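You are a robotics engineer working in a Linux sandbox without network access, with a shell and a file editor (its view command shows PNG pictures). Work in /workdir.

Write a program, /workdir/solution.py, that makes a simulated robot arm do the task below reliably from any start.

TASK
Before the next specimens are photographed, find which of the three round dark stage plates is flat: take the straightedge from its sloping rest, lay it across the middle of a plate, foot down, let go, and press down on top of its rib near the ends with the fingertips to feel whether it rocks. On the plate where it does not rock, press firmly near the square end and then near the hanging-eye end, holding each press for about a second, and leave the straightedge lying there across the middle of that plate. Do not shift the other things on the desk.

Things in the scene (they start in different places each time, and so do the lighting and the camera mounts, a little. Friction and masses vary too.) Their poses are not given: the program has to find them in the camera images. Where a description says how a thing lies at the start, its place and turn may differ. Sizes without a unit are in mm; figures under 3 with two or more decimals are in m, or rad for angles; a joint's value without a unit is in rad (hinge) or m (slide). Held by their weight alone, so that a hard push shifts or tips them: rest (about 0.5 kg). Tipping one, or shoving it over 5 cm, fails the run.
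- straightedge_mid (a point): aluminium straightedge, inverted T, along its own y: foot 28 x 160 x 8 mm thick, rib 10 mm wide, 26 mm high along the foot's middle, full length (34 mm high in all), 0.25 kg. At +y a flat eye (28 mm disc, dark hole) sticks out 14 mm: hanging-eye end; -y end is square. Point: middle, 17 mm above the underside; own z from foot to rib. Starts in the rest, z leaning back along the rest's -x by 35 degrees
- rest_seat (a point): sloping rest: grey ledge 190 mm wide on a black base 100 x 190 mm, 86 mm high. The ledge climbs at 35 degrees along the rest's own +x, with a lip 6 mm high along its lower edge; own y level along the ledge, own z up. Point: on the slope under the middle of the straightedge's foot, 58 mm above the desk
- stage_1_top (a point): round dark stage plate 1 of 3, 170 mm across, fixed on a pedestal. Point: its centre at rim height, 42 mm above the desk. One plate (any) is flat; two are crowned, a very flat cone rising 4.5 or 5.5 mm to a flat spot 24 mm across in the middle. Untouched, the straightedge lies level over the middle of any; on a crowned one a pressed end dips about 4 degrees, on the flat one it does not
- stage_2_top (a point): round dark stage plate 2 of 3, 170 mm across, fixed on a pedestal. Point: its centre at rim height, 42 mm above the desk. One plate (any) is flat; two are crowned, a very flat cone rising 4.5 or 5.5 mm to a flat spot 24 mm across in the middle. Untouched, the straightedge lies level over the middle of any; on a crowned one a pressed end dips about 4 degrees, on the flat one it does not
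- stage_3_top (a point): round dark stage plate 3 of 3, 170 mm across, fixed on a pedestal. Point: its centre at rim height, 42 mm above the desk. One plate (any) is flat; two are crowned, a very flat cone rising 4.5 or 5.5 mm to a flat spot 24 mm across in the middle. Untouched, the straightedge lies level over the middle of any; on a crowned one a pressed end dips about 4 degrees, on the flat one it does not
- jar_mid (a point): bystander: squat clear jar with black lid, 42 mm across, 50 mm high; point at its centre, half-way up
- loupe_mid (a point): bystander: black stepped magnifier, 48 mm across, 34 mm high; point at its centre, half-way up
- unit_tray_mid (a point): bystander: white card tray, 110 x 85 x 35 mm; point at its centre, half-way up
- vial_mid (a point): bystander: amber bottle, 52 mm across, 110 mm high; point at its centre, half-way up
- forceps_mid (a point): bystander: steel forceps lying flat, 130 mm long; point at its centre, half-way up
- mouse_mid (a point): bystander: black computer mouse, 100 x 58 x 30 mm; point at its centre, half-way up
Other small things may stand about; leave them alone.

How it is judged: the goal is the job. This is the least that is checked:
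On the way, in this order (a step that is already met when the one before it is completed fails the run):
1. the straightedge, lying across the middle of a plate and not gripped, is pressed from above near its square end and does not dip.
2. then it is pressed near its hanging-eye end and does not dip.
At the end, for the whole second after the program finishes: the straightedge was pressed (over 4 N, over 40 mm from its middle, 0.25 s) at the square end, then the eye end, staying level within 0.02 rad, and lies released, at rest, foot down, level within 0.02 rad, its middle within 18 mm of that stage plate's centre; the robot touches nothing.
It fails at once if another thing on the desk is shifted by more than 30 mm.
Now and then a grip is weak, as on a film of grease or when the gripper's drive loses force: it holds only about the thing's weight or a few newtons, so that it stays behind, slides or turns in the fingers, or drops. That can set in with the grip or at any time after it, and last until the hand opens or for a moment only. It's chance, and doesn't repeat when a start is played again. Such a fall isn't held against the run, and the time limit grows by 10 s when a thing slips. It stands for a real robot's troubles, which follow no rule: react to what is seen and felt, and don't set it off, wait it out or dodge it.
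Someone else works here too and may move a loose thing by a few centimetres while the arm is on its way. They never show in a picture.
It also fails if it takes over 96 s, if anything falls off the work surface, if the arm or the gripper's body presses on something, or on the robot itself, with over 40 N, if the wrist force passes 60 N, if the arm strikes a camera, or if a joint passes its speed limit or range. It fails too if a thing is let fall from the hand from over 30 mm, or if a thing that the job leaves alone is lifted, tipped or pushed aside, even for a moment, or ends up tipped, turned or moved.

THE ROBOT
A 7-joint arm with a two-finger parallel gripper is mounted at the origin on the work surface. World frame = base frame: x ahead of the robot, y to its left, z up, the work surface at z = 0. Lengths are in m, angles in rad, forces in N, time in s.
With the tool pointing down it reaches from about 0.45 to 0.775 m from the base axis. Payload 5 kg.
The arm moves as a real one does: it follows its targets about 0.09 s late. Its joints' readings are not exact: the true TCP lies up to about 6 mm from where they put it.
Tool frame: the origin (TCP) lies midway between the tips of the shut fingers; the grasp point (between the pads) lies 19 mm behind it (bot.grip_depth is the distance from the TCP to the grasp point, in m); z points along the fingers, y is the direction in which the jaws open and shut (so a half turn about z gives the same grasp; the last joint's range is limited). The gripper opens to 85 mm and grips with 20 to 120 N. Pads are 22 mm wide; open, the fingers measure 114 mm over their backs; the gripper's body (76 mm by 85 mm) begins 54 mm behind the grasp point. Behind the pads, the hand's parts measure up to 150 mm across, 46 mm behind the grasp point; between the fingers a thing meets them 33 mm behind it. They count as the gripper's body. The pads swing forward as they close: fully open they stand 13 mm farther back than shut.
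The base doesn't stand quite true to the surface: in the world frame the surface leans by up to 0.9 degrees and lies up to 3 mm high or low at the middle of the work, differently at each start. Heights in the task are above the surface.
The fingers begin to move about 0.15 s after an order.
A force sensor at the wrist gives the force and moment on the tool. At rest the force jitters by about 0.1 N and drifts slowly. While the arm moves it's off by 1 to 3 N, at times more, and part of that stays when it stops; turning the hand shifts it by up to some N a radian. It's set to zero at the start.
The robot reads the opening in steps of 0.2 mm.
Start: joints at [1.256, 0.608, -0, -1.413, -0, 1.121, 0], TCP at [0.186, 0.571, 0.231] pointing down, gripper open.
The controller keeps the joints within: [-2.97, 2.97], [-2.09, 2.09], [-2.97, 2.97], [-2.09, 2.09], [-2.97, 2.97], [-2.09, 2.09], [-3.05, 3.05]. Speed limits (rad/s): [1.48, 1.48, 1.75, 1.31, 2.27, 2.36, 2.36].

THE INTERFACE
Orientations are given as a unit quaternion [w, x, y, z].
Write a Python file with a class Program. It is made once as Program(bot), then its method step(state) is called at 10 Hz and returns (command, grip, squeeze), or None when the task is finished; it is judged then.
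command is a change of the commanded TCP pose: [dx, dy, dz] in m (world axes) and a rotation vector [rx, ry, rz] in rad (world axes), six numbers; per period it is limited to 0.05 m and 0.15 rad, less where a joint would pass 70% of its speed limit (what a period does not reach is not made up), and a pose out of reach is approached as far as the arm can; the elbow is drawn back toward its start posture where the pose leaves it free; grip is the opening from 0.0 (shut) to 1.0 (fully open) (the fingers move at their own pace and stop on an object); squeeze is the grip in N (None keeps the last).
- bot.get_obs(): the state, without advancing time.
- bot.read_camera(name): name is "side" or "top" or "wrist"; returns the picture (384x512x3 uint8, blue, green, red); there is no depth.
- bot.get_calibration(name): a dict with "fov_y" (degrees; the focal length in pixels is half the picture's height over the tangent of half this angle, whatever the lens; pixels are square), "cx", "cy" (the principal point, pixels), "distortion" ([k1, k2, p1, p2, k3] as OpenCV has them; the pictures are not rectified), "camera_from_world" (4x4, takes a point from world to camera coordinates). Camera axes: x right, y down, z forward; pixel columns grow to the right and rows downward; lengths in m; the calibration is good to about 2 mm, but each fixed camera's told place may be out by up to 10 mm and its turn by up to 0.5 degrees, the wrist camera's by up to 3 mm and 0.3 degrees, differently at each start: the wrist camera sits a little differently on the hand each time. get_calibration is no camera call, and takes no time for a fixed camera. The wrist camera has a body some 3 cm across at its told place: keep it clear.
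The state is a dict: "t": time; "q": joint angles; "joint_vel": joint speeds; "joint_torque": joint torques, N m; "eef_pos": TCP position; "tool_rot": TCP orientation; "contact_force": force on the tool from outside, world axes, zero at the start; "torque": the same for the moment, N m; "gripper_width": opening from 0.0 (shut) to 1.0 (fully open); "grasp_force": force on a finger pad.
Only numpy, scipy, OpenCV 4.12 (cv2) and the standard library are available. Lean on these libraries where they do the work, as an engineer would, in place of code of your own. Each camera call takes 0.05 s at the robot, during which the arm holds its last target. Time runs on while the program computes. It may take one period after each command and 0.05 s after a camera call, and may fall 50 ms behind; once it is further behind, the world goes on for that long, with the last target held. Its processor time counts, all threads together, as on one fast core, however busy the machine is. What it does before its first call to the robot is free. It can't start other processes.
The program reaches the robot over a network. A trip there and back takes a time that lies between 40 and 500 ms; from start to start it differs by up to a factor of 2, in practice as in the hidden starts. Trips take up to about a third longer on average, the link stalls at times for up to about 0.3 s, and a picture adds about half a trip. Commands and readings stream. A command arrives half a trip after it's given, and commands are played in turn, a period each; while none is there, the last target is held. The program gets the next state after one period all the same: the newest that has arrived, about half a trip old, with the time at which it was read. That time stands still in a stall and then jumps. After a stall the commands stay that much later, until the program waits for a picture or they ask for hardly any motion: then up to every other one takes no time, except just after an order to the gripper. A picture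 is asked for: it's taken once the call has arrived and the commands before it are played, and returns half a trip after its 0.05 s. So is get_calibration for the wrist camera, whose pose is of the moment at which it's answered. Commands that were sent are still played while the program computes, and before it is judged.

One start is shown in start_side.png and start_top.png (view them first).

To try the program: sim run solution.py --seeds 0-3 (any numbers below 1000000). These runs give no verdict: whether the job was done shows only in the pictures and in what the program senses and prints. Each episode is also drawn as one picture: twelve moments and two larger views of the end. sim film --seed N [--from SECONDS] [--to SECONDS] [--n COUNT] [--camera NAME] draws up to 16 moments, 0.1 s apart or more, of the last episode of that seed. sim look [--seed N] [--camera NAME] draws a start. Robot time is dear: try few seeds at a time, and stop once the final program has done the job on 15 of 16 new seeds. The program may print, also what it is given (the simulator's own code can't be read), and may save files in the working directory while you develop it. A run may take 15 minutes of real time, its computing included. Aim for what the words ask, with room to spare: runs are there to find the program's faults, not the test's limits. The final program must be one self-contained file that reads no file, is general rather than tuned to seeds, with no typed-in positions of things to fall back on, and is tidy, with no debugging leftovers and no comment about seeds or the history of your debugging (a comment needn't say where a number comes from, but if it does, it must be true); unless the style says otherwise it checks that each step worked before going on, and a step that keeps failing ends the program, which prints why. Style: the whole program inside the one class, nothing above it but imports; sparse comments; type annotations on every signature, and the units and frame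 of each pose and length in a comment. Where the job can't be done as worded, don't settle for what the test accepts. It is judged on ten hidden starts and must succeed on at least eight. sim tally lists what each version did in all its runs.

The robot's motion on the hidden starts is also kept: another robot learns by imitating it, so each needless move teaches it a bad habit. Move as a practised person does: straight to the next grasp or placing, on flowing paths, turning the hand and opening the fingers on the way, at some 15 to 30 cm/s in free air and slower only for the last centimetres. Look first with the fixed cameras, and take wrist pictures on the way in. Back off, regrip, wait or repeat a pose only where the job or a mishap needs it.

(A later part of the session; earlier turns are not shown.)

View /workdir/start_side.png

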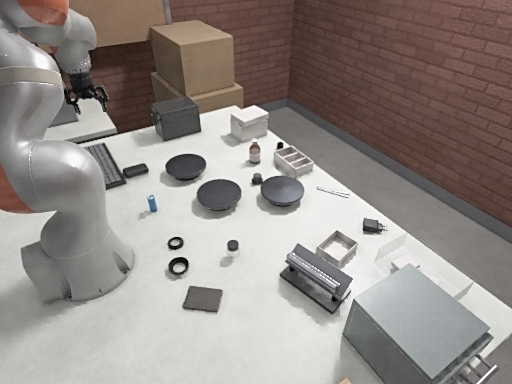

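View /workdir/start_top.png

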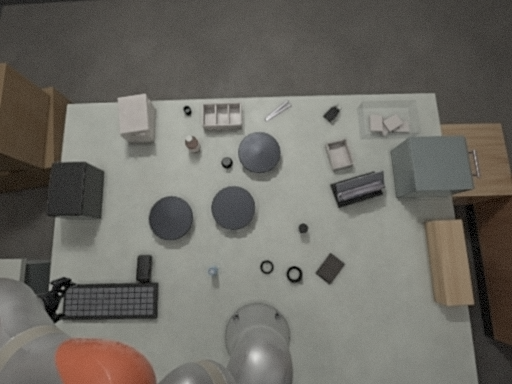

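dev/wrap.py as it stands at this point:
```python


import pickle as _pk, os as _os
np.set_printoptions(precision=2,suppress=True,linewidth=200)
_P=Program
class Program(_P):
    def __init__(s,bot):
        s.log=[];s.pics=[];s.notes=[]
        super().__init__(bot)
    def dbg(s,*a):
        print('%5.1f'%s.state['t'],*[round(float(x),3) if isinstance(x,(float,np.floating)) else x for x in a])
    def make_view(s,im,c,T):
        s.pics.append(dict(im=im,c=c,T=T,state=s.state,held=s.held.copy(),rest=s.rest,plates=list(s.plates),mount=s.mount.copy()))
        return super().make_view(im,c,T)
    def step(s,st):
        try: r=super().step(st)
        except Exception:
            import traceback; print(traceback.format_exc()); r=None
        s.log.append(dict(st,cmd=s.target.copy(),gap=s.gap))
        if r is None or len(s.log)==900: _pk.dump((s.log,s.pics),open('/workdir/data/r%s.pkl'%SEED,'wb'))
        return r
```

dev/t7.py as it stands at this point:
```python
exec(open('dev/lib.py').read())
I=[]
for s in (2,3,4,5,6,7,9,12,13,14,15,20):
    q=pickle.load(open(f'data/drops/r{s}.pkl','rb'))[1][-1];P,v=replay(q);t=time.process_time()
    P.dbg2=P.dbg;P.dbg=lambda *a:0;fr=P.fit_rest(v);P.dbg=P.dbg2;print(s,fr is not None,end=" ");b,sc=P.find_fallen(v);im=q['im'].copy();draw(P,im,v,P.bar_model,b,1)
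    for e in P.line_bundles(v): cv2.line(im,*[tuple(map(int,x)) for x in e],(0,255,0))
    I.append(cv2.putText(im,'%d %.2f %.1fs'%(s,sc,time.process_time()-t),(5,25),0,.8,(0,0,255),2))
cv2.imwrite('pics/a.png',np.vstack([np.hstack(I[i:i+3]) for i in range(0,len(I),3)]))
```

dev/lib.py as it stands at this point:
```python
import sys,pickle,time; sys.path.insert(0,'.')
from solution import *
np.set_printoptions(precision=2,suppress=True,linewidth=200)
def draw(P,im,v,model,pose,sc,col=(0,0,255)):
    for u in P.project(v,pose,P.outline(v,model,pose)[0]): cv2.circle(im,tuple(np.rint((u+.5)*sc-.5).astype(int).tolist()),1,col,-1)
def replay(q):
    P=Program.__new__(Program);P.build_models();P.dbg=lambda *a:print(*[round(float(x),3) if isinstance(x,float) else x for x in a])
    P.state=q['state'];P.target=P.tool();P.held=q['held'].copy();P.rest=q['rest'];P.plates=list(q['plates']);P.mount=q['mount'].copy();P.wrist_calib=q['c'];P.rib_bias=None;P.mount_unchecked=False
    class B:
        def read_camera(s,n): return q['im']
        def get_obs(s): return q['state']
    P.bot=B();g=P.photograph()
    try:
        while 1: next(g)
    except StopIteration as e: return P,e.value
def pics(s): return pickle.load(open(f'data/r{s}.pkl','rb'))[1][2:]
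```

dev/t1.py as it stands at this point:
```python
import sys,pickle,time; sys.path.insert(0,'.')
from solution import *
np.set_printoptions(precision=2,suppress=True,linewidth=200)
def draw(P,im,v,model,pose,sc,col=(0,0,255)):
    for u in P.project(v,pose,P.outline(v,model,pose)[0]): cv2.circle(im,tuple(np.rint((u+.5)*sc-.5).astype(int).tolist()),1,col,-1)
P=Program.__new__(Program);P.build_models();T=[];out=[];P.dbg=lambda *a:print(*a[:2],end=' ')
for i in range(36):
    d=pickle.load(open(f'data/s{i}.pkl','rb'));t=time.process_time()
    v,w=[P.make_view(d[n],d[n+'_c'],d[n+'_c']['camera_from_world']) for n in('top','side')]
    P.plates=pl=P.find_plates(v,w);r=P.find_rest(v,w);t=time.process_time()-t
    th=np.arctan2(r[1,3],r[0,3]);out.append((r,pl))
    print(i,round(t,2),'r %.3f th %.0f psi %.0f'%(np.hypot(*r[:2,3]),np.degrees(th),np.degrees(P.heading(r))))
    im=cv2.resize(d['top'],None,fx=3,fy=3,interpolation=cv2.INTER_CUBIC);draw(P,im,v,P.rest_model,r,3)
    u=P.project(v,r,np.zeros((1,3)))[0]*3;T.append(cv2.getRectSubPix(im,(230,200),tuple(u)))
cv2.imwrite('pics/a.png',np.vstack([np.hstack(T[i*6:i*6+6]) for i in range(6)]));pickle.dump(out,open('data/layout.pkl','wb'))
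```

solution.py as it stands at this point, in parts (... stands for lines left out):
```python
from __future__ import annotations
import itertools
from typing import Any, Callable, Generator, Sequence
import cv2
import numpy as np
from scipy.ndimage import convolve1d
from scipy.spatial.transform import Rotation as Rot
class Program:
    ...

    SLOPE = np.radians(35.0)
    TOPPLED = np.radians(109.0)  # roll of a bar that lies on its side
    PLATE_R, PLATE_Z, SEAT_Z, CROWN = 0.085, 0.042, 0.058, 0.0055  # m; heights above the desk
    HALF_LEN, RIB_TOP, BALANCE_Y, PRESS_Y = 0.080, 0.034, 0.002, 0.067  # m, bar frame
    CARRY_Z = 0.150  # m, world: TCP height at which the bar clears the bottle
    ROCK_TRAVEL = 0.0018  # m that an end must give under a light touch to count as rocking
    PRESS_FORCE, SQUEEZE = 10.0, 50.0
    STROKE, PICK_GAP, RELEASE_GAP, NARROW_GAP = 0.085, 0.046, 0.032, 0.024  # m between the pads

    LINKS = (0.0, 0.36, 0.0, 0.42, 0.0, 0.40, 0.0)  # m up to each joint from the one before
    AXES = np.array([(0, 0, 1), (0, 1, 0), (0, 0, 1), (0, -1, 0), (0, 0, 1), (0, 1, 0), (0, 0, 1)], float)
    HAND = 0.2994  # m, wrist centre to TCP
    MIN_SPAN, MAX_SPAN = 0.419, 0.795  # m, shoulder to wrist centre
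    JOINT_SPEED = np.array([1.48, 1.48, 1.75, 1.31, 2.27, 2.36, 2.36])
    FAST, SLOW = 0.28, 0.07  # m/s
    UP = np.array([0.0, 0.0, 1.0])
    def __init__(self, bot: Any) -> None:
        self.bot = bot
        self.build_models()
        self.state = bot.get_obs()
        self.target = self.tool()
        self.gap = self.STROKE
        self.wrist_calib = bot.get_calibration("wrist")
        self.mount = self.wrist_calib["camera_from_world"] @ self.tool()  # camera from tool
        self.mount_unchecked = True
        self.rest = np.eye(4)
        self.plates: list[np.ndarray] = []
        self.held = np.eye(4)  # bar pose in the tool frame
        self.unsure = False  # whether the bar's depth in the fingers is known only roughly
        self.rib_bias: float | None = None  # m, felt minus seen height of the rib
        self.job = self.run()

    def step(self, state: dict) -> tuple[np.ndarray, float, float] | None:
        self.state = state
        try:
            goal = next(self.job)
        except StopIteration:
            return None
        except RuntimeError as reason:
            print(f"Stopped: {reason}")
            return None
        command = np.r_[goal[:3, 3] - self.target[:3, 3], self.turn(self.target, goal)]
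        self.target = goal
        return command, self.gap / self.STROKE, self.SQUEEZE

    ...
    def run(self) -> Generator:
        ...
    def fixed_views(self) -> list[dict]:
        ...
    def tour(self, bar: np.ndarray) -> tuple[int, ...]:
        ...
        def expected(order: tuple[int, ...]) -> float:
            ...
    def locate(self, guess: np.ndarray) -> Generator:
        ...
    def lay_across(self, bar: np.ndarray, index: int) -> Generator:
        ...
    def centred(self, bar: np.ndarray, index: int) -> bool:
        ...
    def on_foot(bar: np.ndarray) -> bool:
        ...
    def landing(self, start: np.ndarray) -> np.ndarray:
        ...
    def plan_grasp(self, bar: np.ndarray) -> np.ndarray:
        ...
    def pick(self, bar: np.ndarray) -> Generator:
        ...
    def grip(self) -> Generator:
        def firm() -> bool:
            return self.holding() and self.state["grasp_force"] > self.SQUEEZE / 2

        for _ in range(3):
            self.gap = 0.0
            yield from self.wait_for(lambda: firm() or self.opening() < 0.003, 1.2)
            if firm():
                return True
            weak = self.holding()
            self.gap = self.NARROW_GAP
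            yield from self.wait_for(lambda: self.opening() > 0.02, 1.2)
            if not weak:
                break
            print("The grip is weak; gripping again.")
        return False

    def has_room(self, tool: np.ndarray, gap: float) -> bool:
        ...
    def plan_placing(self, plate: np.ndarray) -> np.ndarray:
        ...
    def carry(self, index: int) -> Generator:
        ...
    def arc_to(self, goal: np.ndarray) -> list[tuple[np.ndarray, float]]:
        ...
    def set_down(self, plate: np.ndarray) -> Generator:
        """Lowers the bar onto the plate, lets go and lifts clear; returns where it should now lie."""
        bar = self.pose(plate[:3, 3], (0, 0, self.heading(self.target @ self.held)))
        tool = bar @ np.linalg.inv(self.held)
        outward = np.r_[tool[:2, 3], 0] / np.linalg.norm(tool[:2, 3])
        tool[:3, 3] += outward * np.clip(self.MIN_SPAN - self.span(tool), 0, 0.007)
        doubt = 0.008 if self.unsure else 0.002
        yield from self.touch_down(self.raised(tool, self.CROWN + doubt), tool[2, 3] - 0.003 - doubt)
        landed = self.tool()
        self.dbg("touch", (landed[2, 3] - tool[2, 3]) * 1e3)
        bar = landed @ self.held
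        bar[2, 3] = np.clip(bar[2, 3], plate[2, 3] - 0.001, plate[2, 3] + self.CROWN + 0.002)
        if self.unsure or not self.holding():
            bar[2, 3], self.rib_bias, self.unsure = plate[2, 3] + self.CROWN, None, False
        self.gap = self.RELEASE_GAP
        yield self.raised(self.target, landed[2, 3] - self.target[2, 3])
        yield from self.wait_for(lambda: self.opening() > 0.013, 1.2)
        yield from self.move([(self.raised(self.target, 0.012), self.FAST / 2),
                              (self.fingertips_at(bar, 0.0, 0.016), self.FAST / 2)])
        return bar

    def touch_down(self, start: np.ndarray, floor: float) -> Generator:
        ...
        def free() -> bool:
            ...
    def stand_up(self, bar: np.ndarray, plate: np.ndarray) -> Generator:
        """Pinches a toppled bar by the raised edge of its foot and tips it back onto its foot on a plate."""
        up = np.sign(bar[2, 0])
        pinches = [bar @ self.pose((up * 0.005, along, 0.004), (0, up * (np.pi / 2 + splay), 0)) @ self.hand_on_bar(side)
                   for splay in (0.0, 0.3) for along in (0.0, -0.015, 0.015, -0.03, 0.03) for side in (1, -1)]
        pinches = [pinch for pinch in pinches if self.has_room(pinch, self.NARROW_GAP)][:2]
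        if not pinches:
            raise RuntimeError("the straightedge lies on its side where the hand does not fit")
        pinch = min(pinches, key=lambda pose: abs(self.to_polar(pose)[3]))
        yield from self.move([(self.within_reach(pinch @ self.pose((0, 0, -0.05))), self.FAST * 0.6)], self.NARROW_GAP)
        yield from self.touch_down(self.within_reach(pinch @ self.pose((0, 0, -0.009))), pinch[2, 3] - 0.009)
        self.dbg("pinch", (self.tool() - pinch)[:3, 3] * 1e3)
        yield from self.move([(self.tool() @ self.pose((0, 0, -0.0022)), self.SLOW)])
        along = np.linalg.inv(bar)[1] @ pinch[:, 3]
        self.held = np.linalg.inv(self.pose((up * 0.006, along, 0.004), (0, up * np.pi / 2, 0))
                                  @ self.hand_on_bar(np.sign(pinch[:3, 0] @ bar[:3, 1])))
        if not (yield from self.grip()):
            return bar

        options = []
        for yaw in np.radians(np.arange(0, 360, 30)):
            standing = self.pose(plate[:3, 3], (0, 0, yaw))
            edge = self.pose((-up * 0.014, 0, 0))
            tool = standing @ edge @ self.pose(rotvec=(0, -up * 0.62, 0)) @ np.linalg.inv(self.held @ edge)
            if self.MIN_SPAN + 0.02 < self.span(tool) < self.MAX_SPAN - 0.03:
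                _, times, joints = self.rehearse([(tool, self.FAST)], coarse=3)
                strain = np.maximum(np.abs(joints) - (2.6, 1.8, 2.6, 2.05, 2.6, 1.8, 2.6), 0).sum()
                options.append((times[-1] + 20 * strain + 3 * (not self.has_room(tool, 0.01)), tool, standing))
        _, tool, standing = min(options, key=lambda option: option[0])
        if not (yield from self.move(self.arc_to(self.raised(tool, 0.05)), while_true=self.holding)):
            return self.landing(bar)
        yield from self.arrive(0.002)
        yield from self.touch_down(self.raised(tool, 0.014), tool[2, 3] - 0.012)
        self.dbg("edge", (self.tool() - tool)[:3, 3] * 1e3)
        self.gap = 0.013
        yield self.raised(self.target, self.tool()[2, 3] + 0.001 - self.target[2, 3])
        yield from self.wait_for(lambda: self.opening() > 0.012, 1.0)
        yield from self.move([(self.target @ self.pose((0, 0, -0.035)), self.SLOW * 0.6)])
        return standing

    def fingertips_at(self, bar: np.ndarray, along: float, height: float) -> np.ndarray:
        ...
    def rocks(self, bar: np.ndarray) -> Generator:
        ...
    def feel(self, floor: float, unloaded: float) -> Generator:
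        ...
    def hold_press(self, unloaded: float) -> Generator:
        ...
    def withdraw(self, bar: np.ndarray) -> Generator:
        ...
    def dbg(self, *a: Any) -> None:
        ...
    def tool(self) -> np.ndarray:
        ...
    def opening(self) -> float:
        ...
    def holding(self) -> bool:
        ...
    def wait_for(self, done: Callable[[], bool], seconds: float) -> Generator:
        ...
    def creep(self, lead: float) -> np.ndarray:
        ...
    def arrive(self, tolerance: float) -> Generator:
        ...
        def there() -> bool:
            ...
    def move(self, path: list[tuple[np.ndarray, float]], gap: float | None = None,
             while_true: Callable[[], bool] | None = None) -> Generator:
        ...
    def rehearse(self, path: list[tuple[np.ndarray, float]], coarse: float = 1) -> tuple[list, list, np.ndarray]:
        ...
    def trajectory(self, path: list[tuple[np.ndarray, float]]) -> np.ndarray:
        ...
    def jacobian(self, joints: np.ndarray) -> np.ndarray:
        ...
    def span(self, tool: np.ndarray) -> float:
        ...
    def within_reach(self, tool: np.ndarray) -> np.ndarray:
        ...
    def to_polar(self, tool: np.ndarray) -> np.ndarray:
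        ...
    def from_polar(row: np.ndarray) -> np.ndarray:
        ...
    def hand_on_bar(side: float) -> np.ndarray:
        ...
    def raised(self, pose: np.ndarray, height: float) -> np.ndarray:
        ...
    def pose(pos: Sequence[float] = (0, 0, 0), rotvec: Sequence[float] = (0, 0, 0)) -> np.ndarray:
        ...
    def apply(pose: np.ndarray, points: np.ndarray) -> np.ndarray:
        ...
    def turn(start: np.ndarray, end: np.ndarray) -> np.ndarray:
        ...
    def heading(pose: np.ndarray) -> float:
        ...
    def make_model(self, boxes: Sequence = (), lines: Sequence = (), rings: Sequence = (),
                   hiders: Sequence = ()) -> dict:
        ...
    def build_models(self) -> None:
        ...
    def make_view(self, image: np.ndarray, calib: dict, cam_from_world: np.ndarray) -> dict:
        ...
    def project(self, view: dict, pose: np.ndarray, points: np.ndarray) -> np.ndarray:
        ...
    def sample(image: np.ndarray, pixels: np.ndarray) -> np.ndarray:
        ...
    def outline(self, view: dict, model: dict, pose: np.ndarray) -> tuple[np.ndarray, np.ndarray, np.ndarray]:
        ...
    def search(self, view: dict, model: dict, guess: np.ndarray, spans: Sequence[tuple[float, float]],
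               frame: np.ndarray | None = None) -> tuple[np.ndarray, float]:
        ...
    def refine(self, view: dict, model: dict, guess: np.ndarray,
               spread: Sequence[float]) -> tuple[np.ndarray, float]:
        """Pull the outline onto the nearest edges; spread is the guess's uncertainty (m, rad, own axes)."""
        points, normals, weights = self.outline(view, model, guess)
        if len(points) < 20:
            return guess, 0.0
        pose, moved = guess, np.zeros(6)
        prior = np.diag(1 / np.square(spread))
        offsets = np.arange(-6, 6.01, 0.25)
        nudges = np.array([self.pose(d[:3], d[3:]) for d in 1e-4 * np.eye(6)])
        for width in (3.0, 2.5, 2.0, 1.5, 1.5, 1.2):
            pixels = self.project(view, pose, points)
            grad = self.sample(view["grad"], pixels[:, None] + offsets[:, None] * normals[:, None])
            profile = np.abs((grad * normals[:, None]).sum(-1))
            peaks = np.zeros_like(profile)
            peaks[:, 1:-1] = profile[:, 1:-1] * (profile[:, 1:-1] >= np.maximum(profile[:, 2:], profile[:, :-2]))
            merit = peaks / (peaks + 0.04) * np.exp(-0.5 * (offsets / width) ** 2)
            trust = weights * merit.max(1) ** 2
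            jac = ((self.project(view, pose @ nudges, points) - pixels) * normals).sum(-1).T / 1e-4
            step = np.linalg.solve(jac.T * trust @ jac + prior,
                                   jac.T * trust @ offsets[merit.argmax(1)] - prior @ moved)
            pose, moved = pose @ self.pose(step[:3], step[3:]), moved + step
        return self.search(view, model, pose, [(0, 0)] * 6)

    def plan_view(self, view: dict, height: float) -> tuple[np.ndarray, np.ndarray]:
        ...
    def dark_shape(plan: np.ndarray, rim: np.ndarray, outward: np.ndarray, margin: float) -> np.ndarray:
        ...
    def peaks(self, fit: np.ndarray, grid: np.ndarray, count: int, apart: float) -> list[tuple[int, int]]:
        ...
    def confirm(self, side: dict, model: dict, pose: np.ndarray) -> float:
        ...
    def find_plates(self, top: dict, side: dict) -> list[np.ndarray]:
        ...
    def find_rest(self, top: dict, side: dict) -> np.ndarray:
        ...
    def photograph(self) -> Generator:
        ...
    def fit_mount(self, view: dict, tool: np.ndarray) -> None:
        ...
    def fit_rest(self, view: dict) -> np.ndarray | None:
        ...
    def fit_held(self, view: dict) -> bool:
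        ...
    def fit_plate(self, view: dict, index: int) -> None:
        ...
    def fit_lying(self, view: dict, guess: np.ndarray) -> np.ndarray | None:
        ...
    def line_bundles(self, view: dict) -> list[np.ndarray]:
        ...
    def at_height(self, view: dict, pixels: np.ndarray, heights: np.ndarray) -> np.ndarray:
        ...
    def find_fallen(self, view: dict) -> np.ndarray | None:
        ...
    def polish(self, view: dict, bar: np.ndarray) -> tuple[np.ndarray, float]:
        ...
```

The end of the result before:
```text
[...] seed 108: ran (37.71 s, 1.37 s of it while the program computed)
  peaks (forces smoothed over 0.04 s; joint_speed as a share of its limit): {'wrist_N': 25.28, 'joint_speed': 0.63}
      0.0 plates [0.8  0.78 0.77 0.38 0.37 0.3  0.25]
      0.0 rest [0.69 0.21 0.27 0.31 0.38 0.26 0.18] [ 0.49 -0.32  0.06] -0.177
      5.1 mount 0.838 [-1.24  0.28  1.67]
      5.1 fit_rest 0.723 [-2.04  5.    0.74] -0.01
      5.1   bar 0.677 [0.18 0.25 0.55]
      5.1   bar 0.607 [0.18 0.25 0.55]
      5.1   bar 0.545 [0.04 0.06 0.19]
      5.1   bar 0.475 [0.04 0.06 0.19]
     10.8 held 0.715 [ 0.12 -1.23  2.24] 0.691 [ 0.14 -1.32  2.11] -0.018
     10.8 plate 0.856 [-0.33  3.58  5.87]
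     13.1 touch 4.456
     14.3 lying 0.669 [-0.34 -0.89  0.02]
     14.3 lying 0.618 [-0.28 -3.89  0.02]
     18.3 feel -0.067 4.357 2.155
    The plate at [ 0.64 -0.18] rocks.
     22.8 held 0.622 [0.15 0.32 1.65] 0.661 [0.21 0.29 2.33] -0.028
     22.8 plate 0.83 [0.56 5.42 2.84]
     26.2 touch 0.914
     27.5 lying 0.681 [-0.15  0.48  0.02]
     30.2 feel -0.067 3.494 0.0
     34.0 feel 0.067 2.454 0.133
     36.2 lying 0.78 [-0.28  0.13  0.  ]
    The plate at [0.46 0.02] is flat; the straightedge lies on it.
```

```bash
cd /workdir; sim film --seed 101 --from 11.8 --to 12.94 --n 8 --camera wrist; sed -i 's/if r is None or len(s.log)==900:/if r is None or len(s.log)%5==0 and DUMP:/' dev/wrap.py; echo "DUMP=False" >> dev/wrap.py
```

```text
picture: /workdir/pics/part_1_101.png
```

View /workdir/pics/part_1_101.png

```bash
cd /workdir; cat > dev/t8.py <<'E'
exec(open('dev/lib.py').read())
T=[]
for s in (100,102,103,104,105,106,107,108):
  L=pickle.load(open(f'data/r{s}.pkl','rb'))[0]
  for q in pics(s):
    P,v=replay(q);P.dbg=lambda *a:0
    if not P.holding(): continue
    P.fit_held(v);i=int(np.argmin([np.linalg.norm((p-P.tool())[:2,3]) for p in P.plates]));P.fit_plate(v,i)
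    t=q['state']['t'];l=[l for l in L if l['t']>t and l['gap']>0][0]
    P2=Program.__new__(Program);P2.state=l;print(s,'touch',round(((P2.tool()@P.held)[2,3]-P.plates[i][2,3])*1e3,1))
    if s in(104,106,105):
        im=cv2.resize(q['im'],None,fx=2,fy=2,interpolation=2);draw(P,im,v,P.plate_model,P.plates[i],2);T.append(im[60:700,230:870])
cv2.imwrite('pics/a.png',np.hstack(T))
E
python3 dev/t8.py
```

View /workdir/pics/a.png

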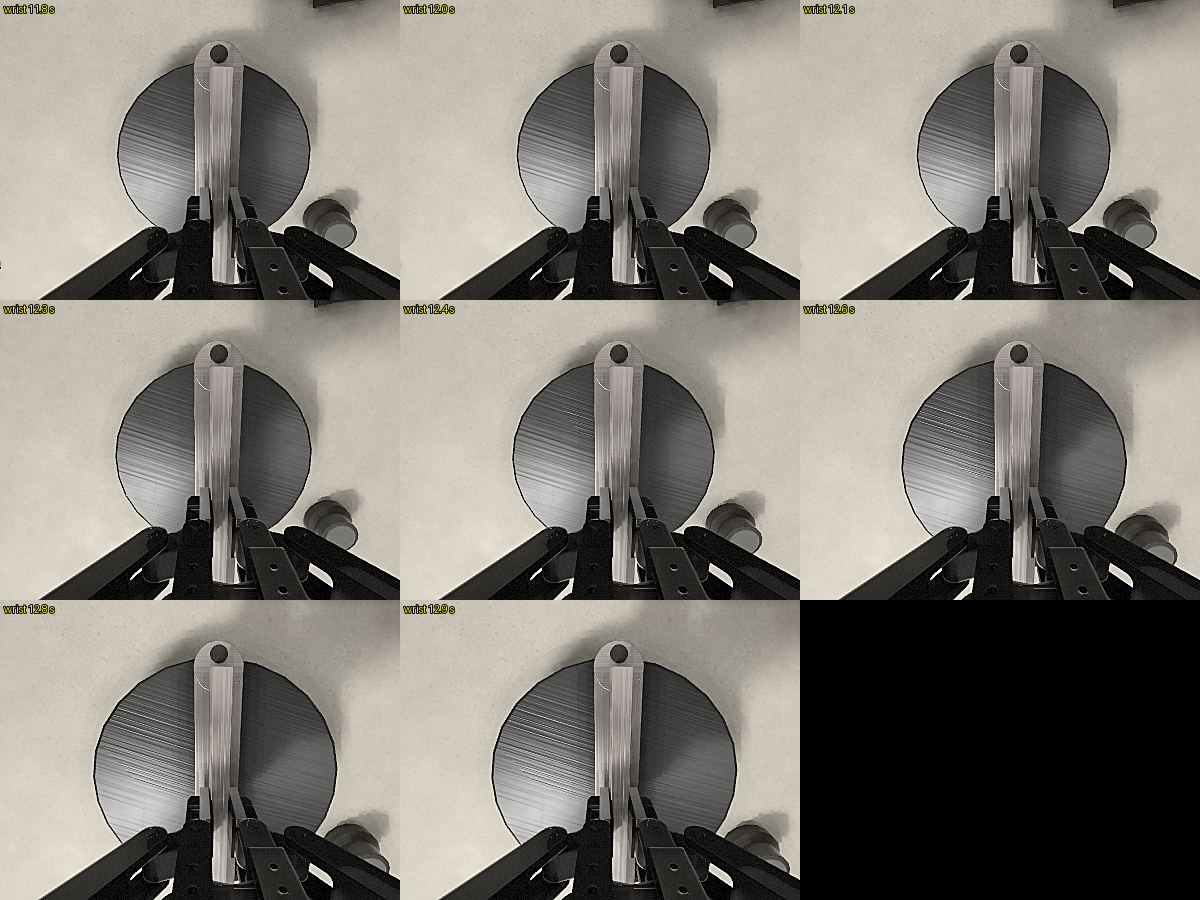

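```text
100 touch 0.8
102 touch 5.8
102 touch 5.1
102 touch 1.1
103 touch 6.0
103 touch 5.2
103 touch 1.4
104 touch 2.6
105 touch -0.1
106 touch 1.7
107 touch 6.1
107 touch 0.9
108 touch 4.5
108 touch 0.9
```

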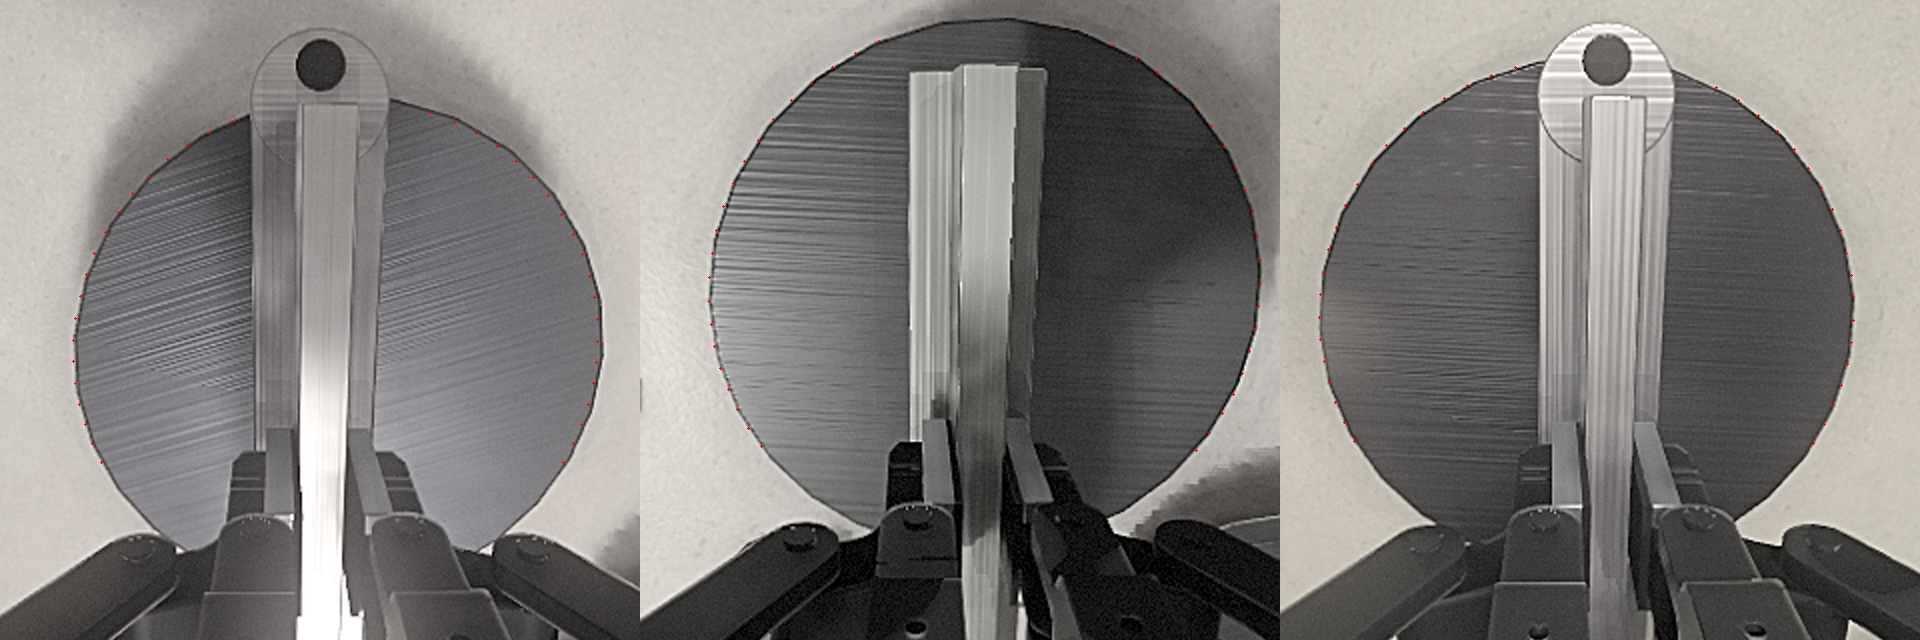

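```bash
cd /workdir; python3 - <<'E'
s=open('solution.py').read()
def rep(a,b,n=1):
    global s
    assert s.count(a)==n,a
    s=s.replace(a,b)
rep('''            profile = np.abs((grad * normals[:, None]).sum(-1))
''','''            profile = (grad * normals[:, None]).sum(-1)
            # A plate's rim is a thin dark line: only its outer side is the plate's edge.
            profile = np.maximum(-profile, 0) if model is self.plate_model else np.abs(profile)
''')
rep("doubt = 0.008 if self.unsure else 0.002","doubt = 0.008 if self.unsure else 0.0035")
rep("tool[2, 3] - 0.003 - doubt)","tool[2, 3] - 0.002 - doubt)")
rep("PRESS_FORCE, SQUEEZE = 10.0, 50.0","PRESS_FORCE, SQUEEZE, LIGHT_SQUEEZE = 10.0, 50.0, 22.0")
rep("self.gap / self.STROKE, self.SQUEEZE","self.gap / self.STROKE, self.squeeze")
rep("        self.gap = self.STROKE\n        self.wrist","        self.gap, self.squeeze = self.STROKE, self.SQUEEZE\n        self.wrist")
rep('''            self.gap = 0.0
            yield from self.wait_for(lambda: firm''','''            self.gap, self.squeeze = 0.0, self.SQUEEZE
            yield from self.wait_for(lambda: firm''')
rep('''        yield from self.touch_down(self.raised(tool, self.CROWN + doubt)''','''        self.squeeze = self.LIGHT_SQUEEZE  # an early contact then slides the rib up the pads instead of jamming
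        yield from self.touch_down(self.raised(tool, self.CROWN + doubt)''')
rep("        self.gap = self.RELEASE_GAP\n        yield self.raised","        self.gap, self.squeeze = self.RELEASE_GAP, self.SQUEEZE\n        yield self.raised")
open('solution.py','w').write(s)
E
python3 dev/t8.py; python3 dev/t1.py | awk '{print}' | cut -c1-130 | sort -k4 | head -8
cat > dev/t9.py <<'E'
exec(open('dev/lib.py').read())
P=Program.__new__(Program);P.build_models();P.dbg=lambda *a:0
o=P.confirm;R=[]
def c(side,m,p):
    s=o(side,m,p)
    if m is P.rest_model: R.append(((s+P.search(v,m,p,[(0,0)]*6)[1])/2,p[:2,3]))
    return s
P.confirm=c
for i in range(36):
    d=pickle.load(open(f'data/s{i}.pkl','rb'));R.clear()
    v,w=[P.make_view(d[n],d[n+'_c'],d[n+'_c']['camera_from_world']) for n in('top','side')]
    P.plates=P.find_plates(v,w);r=P.find_rest(v,w);R.sort(key=lambda x:-x[0]);x=[x for x in R if np.linalg.norm(x[1]-R[0][1])>.06][0]
    if R[0][0]-x[0]<.15: print(i,round(R[0][0],2),R[0][1],round(x[0],2),x[1])
E
python3 dev/t9.py
```

```text
100 touch 0.8
102 touch 5.8
102 touch 5.1
102 touch 1.1
103 touch 6.0
103 touch 5.2
103 touch 1.4
104 touch 0.5
105 touch -0.1
106 touch 1.7
107 touch 6.1
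107 touch 0.9
108 touch 4.5
108 touch 0.9
plates [0.81 0.8  0.77 0.37 0.35 0.34 0.28] rest [0.62 0.54 0.26 0.32 0.31 0.24 0.41] 24 0.69 r 0.641 th 20 psi 7
plates [0.84 0.8  0.78 0.37 0.28 0.27 0.25] rest [0.65 0.45 0.36 0.37 0.27 0.27 0.2 ] 9 0.6 r 0.675 th 29 psi 11
plates [0.85 0.8  0.78 0.37 0.29 0.27 0.17] rest [0.73 0.49 0.33 0.36 0.28 0.19 0.24] 28 0.71 r 0.665 th -35 psi -30
plates [0.81 0.8  0.79 0.36 0.31 0.28 0.25] rest [0.74 0.42 0.33 0.48 0.37 0.52 0.3 ] 1 0.68 r 0.565 th -49 psi 7
plates [0.81 0.8  0.79 0.37 0.36 0.29 0.27] rest [0.69 0.28 0.42 0.27 0.38 0.36 0.31] 7 0.6 r 0.546 th -32 psi 4
plates [0.78 0.73 0.48 0.37 0.31 0.3  0.24] rest [0.68 0.23 0.32 0.68 0.32 0.43 0.51] 25 0.67 r 0.514 th 24 psi -4
plates [0.78 0.77 0.61 0.4  0.32 0.28 0.24] rest [0.69 0.33 0.36 0.29 0.52 0.4  0.45] 13 0.64 r 0.484 th -24 psi -18
plates [0.76 0.75 0.62 0.39 0.31 0.27 0.24] rest [0.66 0.33 0.34 0.3  0.3  0.38 0.39] 29 0.73 r 0.452 th -38 psi -19
2 0.59 [0.43 0.39] 0.49 [0.55 0.6 ]
5 0.63 [0.65 0.23] 0.56 [0.55 0.6 ]
24 0.62 [0.6  0.22] 0.54 [0.54 0.61]
```

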